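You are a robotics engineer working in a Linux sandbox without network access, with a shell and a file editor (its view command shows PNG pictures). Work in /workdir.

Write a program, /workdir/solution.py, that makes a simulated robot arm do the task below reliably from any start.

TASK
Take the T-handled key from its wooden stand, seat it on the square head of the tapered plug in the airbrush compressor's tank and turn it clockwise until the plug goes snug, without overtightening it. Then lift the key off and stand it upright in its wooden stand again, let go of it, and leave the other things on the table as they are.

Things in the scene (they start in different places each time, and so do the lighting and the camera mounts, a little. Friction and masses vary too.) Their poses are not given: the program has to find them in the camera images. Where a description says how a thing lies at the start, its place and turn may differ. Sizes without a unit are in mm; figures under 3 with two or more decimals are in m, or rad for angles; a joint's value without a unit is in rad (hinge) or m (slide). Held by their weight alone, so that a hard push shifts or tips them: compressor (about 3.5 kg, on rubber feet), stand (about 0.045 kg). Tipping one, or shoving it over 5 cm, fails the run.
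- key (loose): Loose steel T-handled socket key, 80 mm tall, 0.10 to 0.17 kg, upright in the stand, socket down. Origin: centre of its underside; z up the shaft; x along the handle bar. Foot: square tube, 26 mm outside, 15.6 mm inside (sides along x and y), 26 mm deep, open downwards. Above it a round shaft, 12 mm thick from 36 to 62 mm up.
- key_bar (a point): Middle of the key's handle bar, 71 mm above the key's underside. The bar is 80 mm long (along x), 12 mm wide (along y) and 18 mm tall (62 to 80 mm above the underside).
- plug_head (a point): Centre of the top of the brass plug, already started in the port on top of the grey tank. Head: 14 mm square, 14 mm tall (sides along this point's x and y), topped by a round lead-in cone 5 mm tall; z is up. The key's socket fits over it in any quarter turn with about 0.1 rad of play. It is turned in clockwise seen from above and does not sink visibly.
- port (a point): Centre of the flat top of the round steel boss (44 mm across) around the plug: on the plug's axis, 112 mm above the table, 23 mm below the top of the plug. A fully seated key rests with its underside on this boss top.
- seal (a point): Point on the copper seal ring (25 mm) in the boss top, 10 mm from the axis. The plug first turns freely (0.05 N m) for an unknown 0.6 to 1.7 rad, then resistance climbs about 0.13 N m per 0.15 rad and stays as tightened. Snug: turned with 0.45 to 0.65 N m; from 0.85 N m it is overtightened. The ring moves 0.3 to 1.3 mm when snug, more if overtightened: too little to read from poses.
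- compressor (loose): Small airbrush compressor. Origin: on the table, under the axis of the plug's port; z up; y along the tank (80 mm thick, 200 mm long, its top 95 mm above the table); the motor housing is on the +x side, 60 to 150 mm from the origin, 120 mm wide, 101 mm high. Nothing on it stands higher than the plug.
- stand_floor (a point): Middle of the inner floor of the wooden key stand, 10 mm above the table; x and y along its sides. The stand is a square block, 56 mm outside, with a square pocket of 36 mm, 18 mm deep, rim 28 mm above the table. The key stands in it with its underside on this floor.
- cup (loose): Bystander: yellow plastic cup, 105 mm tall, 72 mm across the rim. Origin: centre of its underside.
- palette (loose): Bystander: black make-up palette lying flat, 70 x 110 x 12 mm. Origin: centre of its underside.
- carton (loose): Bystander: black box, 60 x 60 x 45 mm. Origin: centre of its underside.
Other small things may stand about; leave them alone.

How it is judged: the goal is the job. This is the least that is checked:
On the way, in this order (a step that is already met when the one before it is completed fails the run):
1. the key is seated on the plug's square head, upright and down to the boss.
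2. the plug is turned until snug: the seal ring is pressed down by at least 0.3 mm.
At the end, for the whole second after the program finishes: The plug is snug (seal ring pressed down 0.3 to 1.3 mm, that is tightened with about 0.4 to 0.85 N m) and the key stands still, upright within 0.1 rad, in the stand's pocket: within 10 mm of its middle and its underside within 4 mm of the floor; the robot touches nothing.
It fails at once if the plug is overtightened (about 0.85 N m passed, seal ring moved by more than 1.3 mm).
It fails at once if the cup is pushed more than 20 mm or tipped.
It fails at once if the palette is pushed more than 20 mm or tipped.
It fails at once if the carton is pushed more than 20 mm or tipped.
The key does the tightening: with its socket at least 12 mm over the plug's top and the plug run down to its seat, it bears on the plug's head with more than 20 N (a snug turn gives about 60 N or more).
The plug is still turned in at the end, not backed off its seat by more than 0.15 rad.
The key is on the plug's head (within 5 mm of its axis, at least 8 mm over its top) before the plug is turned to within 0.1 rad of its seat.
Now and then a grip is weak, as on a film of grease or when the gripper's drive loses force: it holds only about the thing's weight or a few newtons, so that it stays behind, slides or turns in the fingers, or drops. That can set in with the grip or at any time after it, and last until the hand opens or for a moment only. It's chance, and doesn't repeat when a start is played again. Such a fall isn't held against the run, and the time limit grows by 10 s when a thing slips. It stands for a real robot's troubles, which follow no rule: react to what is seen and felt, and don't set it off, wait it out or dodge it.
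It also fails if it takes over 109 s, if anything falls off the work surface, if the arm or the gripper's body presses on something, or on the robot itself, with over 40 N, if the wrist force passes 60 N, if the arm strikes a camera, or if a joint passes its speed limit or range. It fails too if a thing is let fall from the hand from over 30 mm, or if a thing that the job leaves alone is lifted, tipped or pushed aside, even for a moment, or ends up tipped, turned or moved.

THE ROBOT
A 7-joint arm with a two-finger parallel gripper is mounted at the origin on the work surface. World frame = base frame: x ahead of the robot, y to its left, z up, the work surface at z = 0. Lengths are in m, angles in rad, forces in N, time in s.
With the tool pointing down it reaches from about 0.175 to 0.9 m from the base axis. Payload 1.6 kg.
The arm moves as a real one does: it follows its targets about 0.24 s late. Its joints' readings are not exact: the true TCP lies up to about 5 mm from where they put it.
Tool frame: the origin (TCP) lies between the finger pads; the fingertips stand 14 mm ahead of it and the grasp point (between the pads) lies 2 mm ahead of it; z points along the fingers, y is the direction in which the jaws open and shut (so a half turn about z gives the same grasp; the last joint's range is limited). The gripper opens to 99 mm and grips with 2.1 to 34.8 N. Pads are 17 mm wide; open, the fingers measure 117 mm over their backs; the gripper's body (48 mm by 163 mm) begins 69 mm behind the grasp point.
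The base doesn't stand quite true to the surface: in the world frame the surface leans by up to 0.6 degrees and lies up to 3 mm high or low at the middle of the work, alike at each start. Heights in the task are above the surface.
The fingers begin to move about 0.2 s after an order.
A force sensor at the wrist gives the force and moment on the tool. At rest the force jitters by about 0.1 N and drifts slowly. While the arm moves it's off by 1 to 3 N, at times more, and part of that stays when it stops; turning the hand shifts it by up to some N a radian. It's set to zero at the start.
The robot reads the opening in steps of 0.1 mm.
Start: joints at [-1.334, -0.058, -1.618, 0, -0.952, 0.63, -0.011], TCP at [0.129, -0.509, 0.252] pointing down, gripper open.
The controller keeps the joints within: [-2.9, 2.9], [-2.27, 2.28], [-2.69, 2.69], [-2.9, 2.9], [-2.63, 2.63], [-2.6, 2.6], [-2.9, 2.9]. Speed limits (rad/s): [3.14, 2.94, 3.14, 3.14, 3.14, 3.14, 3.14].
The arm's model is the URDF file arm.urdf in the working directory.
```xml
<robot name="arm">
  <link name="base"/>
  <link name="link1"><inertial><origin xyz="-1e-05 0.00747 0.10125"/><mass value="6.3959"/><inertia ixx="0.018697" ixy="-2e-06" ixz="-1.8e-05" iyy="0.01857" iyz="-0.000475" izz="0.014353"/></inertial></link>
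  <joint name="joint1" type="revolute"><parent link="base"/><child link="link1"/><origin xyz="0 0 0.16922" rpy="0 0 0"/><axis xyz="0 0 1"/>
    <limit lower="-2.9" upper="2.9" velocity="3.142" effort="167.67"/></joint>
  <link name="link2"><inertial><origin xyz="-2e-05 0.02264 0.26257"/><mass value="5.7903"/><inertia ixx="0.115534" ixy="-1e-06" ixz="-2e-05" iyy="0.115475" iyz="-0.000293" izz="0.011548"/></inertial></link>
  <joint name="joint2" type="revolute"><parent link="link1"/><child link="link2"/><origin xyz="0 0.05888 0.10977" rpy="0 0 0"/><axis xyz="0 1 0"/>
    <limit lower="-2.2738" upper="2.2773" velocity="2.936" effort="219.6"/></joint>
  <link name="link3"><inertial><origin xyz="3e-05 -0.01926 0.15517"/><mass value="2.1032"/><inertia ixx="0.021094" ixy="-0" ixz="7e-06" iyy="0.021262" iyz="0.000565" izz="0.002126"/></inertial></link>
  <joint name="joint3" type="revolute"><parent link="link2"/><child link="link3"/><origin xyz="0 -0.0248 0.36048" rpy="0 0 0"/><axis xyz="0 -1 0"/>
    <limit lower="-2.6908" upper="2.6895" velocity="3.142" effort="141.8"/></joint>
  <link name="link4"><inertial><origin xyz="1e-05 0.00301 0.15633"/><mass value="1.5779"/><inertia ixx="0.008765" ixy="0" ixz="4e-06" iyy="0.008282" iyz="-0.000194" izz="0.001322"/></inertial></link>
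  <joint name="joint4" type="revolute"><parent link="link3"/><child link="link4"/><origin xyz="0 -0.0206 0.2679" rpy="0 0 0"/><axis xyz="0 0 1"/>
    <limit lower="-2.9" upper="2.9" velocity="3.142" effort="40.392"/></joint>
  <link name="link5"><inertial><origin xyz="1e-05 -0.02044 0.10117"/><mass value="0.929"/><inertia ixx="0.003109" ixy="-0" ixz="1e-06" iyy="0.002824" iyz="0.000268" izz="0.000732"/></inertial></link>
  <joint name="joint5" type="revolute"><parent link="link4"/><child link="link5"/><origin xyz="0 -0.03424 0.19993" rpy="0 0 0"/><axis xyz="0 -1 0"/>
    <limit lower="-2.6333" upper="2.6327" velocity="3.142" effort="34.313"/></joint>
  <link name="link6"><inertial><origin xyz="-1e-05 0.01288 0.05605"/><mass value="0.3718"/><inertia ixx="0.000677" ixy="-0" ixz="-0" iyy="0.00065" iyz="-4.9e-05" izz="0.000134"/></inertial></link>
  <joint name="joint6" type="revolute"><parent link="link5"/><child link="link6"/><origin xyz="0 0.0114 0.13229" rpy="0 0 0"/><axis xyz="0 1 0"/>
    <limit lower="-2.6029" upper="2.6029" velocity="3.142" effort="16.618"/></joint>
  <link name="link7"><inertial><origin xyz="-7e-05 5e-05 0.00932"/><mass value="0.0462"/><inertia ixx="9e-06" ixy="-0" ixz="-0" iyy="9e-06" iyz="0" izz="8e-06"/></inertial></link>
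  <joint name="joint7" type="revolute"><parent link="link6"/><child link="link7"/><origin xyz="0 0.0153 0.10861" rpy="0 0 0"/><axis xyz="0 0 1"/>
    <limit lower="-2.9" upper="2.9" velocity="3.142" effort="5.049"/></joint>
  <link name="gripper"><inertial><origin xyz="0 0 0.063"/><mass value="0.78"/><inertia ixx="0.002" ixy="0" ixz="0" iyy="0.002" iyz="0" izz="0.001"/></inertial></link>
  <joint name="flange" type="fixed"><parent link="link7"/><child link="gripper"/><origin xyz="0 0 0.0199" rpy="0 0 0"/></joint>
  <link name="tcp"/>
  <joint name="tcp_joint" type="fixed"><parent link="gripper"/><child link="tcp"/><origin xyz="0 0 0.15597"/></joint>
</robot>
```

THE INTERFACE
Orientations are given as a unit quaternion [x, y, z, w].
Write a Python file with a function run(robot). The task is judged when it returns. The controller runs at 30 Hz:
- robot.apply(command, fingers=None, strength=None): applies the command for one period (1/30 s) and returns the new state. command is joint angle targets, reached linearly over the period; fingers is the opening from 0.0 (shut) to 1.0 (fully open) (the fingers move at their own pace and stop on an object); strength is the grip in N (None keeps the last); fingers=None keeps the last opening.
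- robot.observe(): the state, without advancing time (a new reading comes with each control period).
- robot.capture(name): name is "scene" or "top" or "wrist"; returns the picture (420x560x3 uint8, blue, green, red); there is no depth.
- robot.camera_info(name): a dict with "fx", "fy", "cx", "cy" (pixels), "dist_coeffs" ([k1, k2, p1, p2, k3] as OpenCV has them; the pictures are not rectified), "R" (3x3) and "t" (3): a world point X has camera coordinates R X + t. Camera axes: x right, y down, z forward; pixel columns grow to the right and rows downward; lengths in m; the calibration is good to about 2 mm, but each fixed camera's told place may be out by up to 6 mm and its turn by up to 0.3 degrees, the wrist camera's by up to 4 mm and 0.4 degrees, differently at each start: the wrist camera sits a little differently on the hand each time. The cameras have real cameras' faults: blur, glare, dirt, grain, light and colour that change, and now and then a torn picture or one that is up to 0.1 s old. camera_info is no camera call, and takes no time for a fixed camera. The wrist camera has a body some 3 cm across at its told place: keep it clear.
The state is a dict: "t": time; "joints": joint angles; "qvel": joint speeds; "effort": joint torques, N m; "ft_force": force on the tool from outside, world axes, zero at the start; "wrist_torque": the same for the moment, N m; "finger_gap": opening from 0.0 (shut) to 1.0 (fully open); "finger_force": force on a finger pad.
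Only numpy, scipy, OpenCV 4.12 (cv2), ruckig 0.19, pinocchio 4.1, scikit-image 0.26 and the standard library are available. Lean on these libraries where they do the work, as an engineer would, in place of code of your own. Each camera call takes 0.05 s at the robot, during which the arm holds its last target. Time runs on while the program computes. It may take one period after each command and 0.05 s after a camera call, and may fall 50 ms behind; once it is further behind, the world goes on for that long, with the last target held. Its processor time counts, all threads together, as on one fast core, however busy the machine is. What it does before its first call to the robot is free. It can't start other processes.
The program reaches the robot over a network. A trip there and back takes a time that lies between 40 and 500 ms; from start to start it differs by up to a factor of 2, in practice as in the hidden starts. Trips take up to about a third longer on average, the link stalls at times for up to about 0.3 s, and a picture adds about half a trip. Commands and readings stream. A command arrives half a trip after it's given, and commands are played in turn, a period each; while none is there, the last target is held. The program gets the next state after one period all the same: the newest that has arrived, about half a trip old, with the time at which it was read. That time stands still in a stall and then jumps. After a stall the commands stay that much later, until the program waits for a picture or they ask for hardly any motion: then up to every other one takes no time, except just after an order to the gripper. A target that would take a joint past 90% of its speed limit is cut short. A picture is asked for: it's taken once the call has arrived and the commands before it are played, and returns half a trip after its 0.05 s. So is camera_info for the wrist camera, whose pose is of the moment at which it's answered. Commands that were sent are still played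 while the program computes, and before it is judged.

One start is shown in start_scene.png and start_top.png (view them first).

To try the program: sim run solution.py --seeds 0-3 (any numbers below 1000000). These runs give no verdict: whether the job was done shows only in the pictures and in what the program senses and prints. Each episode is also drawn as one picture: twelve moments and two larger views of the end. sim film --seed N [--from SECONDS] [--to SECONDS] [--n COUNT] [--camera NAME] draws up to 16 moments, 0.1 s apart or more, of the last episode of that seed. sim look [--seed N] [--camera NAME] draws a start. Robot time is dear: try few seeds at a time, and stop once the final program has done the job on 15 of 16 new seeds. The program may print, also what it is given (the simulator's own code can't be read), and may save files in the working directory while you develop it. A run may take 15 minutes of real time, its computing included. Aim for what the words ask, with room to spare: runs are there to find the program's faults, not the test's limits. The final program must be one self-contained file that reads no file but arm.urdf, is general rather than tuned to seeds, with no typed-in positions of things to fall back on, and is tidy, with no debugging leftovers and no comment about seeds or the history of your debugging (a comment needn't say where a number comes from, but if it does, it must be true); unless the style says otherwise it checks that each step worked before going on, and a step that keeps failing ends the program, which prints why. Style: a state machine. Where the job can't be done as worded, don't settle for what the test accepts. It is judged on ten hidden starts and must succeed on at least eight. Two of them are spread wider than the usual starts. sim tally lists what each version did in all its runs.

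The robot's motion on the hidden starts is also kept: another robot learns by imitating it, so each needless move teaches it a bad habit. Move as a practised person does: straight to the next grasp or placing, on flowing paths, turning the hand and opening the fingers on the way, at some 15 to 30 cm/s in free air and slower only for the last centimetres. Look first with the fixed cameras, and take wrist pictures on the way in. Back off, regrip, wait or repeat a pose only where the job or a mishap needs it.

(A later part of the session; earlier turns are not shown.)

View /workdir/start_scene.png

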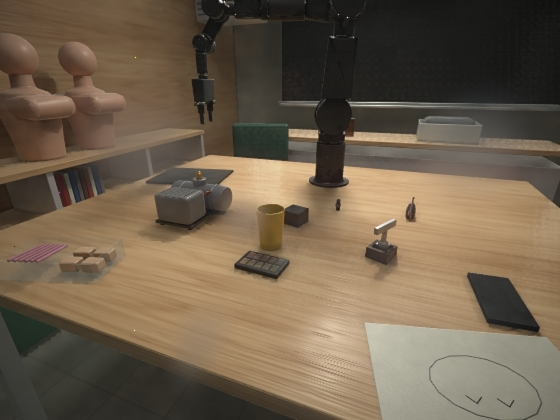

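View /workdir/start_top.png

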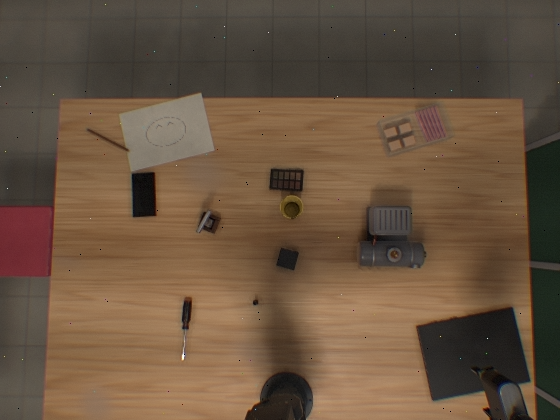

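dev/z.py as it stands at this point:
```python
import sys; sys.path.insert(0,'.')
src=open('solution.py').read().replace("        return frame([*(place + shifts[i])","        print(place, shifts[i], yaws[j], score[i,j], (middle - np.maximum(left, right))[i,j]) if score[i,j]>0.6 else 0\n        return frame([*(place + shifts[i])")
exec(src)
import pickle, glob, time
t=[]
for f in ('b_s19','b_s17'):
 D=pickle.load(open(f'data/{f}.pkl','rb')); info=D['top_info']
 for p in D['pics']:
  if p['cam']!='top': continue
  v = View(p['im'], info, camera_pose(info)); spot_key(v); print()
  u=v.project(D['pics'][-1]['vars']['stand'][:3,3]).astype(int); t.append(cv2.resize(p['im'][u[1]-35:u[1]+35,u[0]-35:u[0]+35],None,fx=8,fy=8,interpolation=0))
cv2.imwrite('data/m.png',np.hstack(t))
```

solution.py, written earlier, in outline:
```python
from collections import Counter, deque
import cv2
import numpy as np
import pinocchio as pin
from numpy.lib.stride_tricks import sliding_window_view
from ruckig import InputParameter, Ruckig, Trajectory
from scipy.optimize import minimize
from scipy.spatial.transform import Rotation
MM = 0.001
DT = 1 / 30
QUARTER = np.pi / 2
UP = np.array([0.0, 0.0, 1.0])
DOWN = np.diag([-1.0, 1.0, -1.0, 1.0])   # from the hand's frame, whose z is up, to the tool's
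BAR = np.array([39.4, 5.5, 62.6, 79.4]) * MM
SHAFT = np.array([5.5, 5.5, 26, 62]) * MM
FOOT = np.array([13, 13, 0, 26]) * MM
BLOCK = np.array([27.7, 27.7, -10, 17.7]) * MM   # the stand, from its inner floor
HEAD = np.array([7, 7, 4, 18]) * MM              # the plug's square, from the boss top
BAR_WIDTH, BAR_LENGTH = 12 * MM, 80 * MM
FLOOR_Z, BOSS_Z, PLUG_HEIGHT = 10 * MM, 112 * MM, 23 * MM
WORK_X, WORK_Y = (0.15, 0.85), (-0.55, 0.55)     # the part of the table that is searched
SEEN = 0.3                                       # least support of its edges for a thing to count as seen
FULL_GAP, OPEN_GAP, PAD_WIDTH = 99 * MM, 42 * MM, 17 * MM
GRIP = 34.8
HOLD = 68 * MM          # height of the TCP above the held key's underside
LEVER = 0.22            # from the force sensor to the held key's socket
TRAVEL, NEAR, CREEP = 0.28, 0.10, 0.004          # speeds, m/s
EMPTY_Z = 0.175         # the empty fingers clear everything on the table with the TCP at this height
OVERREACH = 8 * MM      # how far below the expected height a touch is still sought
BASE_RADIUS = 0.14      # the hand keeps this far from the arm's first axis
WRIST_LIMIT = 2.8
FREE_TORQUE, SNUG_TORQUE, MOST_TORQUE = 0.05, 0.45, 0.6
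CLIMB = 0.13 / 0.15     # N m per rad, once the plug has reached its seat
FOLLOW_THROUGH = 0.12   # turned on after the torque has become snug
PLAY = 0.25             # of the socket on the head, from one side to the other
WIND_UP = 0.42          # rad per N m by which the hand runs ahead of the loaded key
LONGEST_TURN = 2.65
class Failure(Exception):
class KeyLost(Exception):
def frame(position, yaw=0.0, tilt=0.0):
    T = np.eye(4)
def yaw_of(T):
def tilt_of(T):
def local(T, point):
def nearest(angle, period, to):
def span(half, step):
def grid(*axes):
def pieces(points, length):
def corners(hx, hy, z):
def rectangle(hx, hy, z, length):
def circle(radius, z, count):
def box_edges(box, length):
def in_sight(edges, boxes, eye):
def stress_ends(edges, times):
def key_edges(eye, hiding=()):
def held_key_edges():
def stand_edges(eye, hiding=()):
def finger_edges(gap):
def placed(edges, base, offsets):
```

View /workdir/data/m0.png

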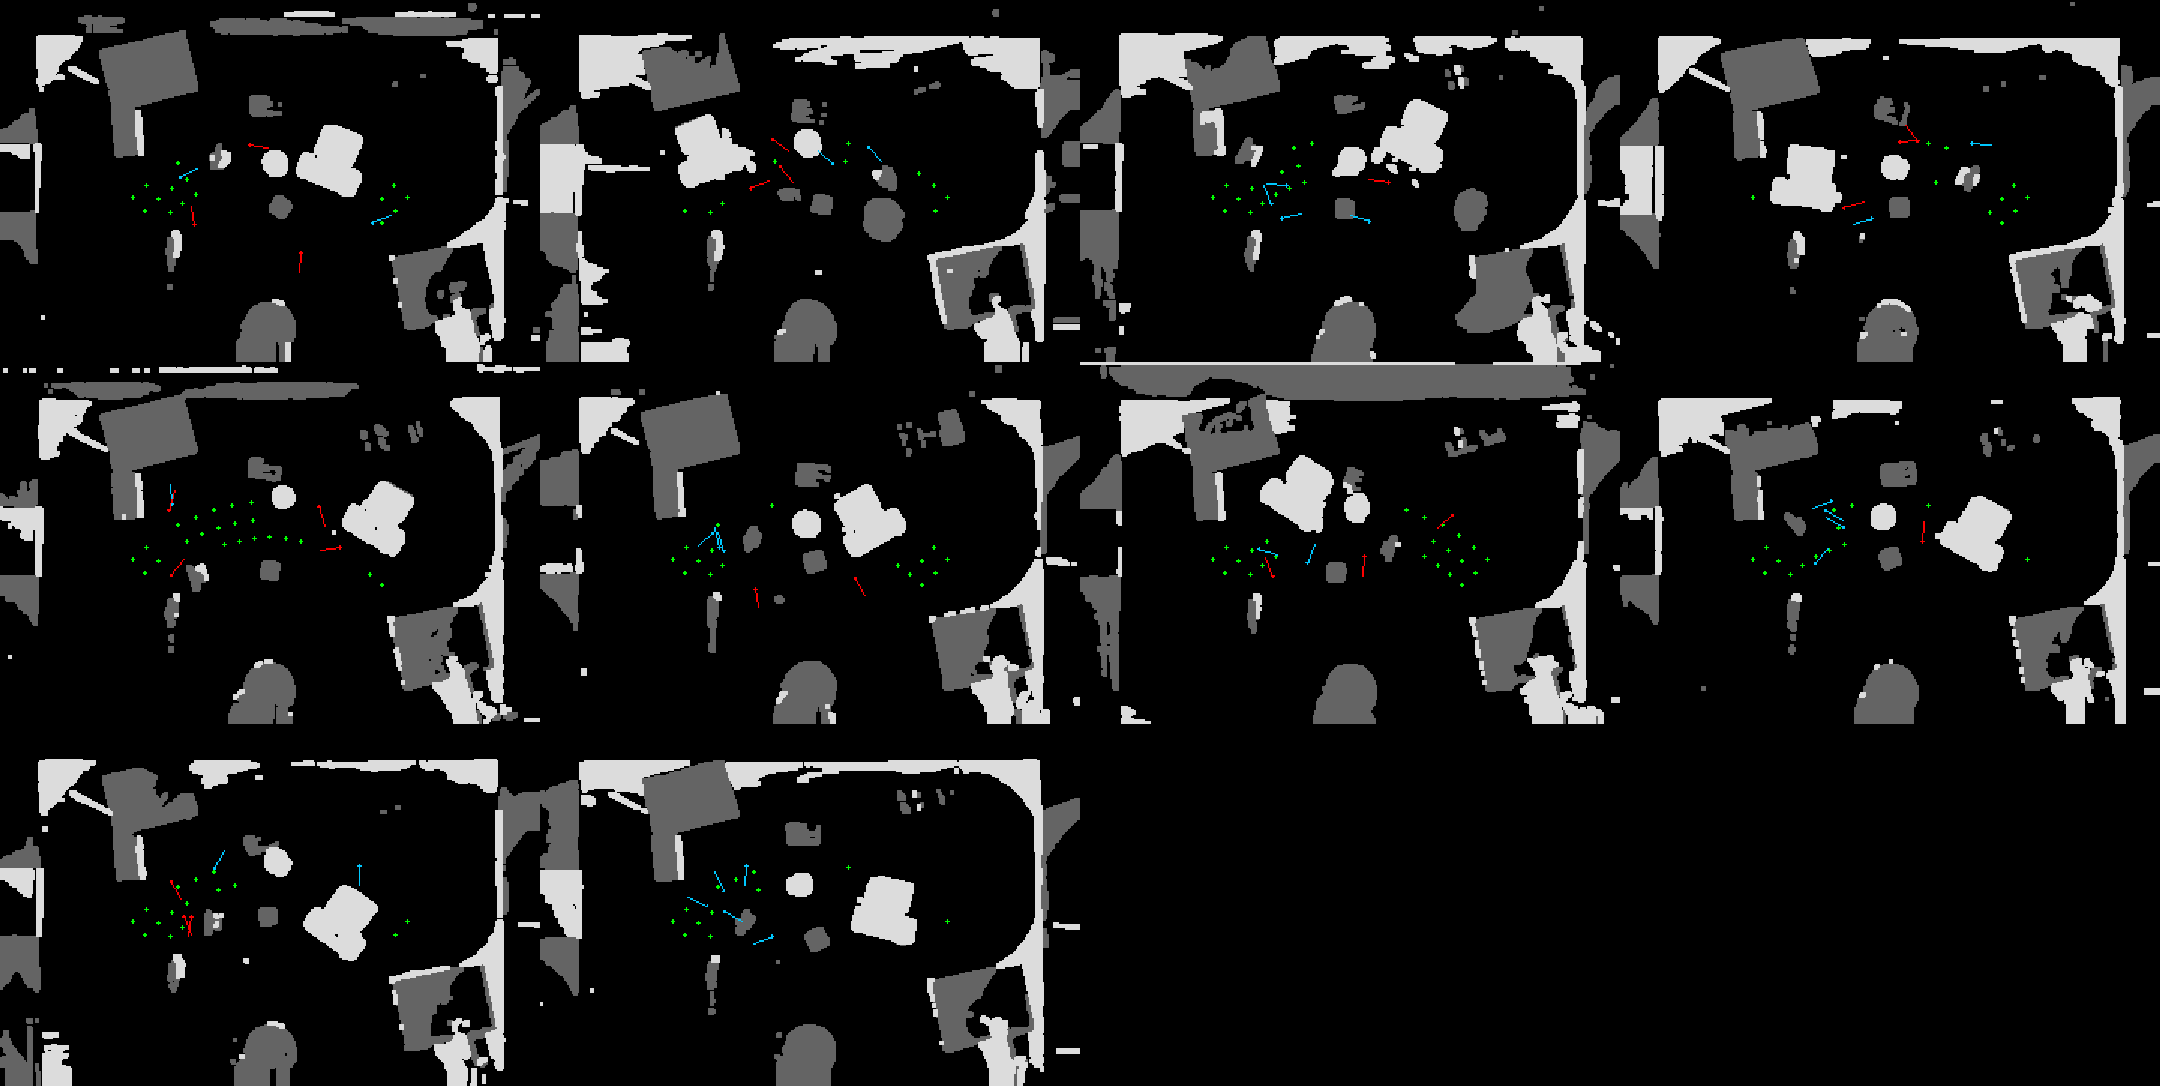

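```bash
cd /workdir; cat > dev/z.py <<'E'
import sys; sys.path.insert(0,'.')
from solution import *
np.set_printoptions(precision=2,suppress=True,linewidth=170)
class R:
    def observe(s): return dict(joints=np.array([-1.334,-0.058,-1.618,0,-0.952,0.63,-0.011]))
a=Arm(R())
def go(q,p0,legs):
    m=0
    for p in flowing_path(p0,legs):
        n=a.inverse(p,q); m=max(m,abs(n-q).max()*30); q=n
    a.forward(q); return q,p,m,[a.data.oMi[j].translation[[0,2]] for j in (4,5,6)]
for r in (0.52,0.64,0.72):
  for t in (-0.9,-1.15,-1.35,-1.5):
    q,p,m,z=go(a.joints,a.pose,[(np.array([r,0,.22,0,0]),.2,0),(np.array([r,0,.2,0,t]),.2,0),(np.array([r,0,.066,0,t]),.2,0)]); print(r,t,q,'%.2f'%m,z)
for yaw in np.arange(-2.5,2.6,0.833):
  for t in (0.8,0.35):
    q,p,m,z=go(a.joints,a.pose,[(np.array([.5,0,.175,yaw,0]),.2,0),(np.array([.5,0,.175,yaw,t]),.2,0),(np.array([.5,0,.01,yaw,t]),.2,0)]); print('%.1f'%yaw,t,q,'%.2f'%m,z)
E
python3 dev/z.py
```

```text
0.52 -0.9 [-0.02 -0.59 -2.74  0.21 -0.04  0.05 -0.23] 1.55 [array([0.02, 0.43]), array([0.19, 0.31]), array([0.3 , 0.24])]
0.52 -1.15 [  3.31   8.66  -2.87 -15.89   5.1    6.07   0.17] 312.75 [array([-0.02,  0.16]), array([0.16, 0.26]), array([0.26, 0.18])]
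0.52 -1.35 [-0.04 -1.78 -3.46  0.34 -0.08  0.04 -0.34] 86.59 [array([-0.09,  0.18]), array([0.11, 0.14]), array([0.24, 0.12])]
0.52 -1.5 [-0.33 -2.52 -3.61  0.57 -1.85 -1.22 -0.5 ] 25.61 [array([0.03, 0.11]), array([0.2 , 0.18]), array([0.24, 0.08])]
0.64 -0.9 [-0.09 -0.09 -2.41  2.37 -0.2  -0.1  -2.43] 33.68 [array([0.16, 0.46]), array([0.3, 0.3]), array([0.41, 0.24])]
0.64 -1.15 [-3.07 -0.03 -3.74  3.27  6.78  6.2  -0.08] 237.53 [array([0.16, 0.41]), array([0.26, 0.24]), array([0.38, 0.18])]
0.64 -1.35 [-34.49   8.76  22.64   9.29  12.39  12.88 -18.71] 1083.55 [array([0.04, 0.06]), array([0.23, 0.12]), array([0.36, 0.13])]
0.64 -1.5 [ 3.17 11.92  2.48  0.03 17.39 18.88  3.14] 277.17 [array([0.22, 0.3 ]), array([0.22, 0.1 ]), array([0.36, 0.09])]
0.72 -0.9 [-0.03  0.12 -2.14  2.45  0.06  0.1  -2.47] 15.22 [array([0.25, 0.46]), array([0.39, 0.32]), array([0.49, 0.24])]
0.72 -1.15 [-0.01  0.24 -2.07 -0.03 -0.6  -0.93  0.02] 60.50 [array([0.28, 0.45]), array([0.43, 0.31]), array([0.46, 0.18])]
0.72 -1.35 [-0.07  0.43 -2.35  3.07 -0.89  0.09 -3.11] 88.19 [array([0.25, 0.36]), array([0.32, 0.17]), array([0.44, 0.13])]
0.72 -1.5 [-0.02  0.49 -2.32 -0.02  0.67 -0.49  0.01] 58.72 [array([0.26, 0.34]), array([0.32, 0.16]), array([0.44, 0.09])]
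-2.5 0.8 [-0.56 -0.11 -2.45  1.12 -0.59  0.25  1.13] 1.46 [array([0.14, 0.45]), array([0.23, 0.29]), array([0.32, 0.2 ])]
-2.5 0.35 [-0.22 -0.07 -2.17  0.36 -0.69  0.14  2.06] 0.86 [array([0.2, 0.5]), array([0.36, 0.39]), array([0.42, 0.27])]
-1.7 0.8 [-0.55  0.38 -1.86  0.72 -0.89  0.49  0.8 ] 1.05 [array([0.3 , 0.45]), array([0.41, 0.31]), array([0.47, 0.2 ])]
-1.7 0.35 [-0.28  0.16 -1.94  0.38 -0.79  0.36  1.21] 0.84 [array([0.28, 0.5 ]), array([0.43, 0.39]), array([0.48, 0.27])]
-0.8 0.8 [-0.3   0.66 -1.42  0.38 -0.9   0.87  0.47] 0.75 [array([0.44, 0.43]), array([0.59, 0.32]), array([0.63, 0.2 ])]
-0.8 0.35 [-0.17  0.34 -1.71  0.22 -0.82  0.55  0.59] 0.54 [array([0.35, 0.5 ]), array([0.52, 0.4 ]), array([0.56, 0.27])]
-0.0 0.8 [-0.01  0.77 -1.24 -0.01 -0.91  1.02 -0.01] 0.91 [array([0.49, 0.42]), array([0.67, 0.34]), array([0.7 , 0.21])]
-0.0 0.35 [-0.01  0.4  -1.63 -0.   -0.83  0.63 -0.01] 0.71 [array([0.38, 0.49]), array([0.56, 0.4 ]), array([0.6 , 0.28])]
0.8 0.8 [ 0.28  0.67 -1.43 -0.39 -0.9   0.86 -0.48] 0.76 [array([0.43, 0.43]), array([0.61, 0.34]), array([0.64, 0.21])]
0.8 0.35 [ 0.15  0.34 -1.72 -0.22 -0.82  0.55 -0.6 ] 0.54 [array([0.35, 0.49]), array([0.53, 0.41]), array([0.57, 0.28])]
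1.7 0.8 [ 0.52  0.39 -1.87 -0.73 -0.89  0.47 -0.81] 1.07 [array([0.29, 0.44]), array([0.45, 0.33]), array([0.49, 0.22])]
1.7 0.35 [ 0.25  0.16 -1.94 -0.38 -0.78  0.35 -1.23] 0.84 [array([0.28, 0.5 ]), array([0.46, 0.41]), array([0.5 , 0.28])]
2.5 0.8 [ 0.5  -0.1  -2.47 -1.17 -0.56  0.23 -1.11] 1.49 [array([0.13, 0.45]), array([0.27, 0.32]), array([0.35, 0.22])]
2.5 0.35 [ 0.19 -0.06 -2.18 -0.36 -0.68  0.13 -2.09] 0.81 [array([0.2, 0.5]), array([0.38, 0.41]), array([0.43, 0.28])]
```

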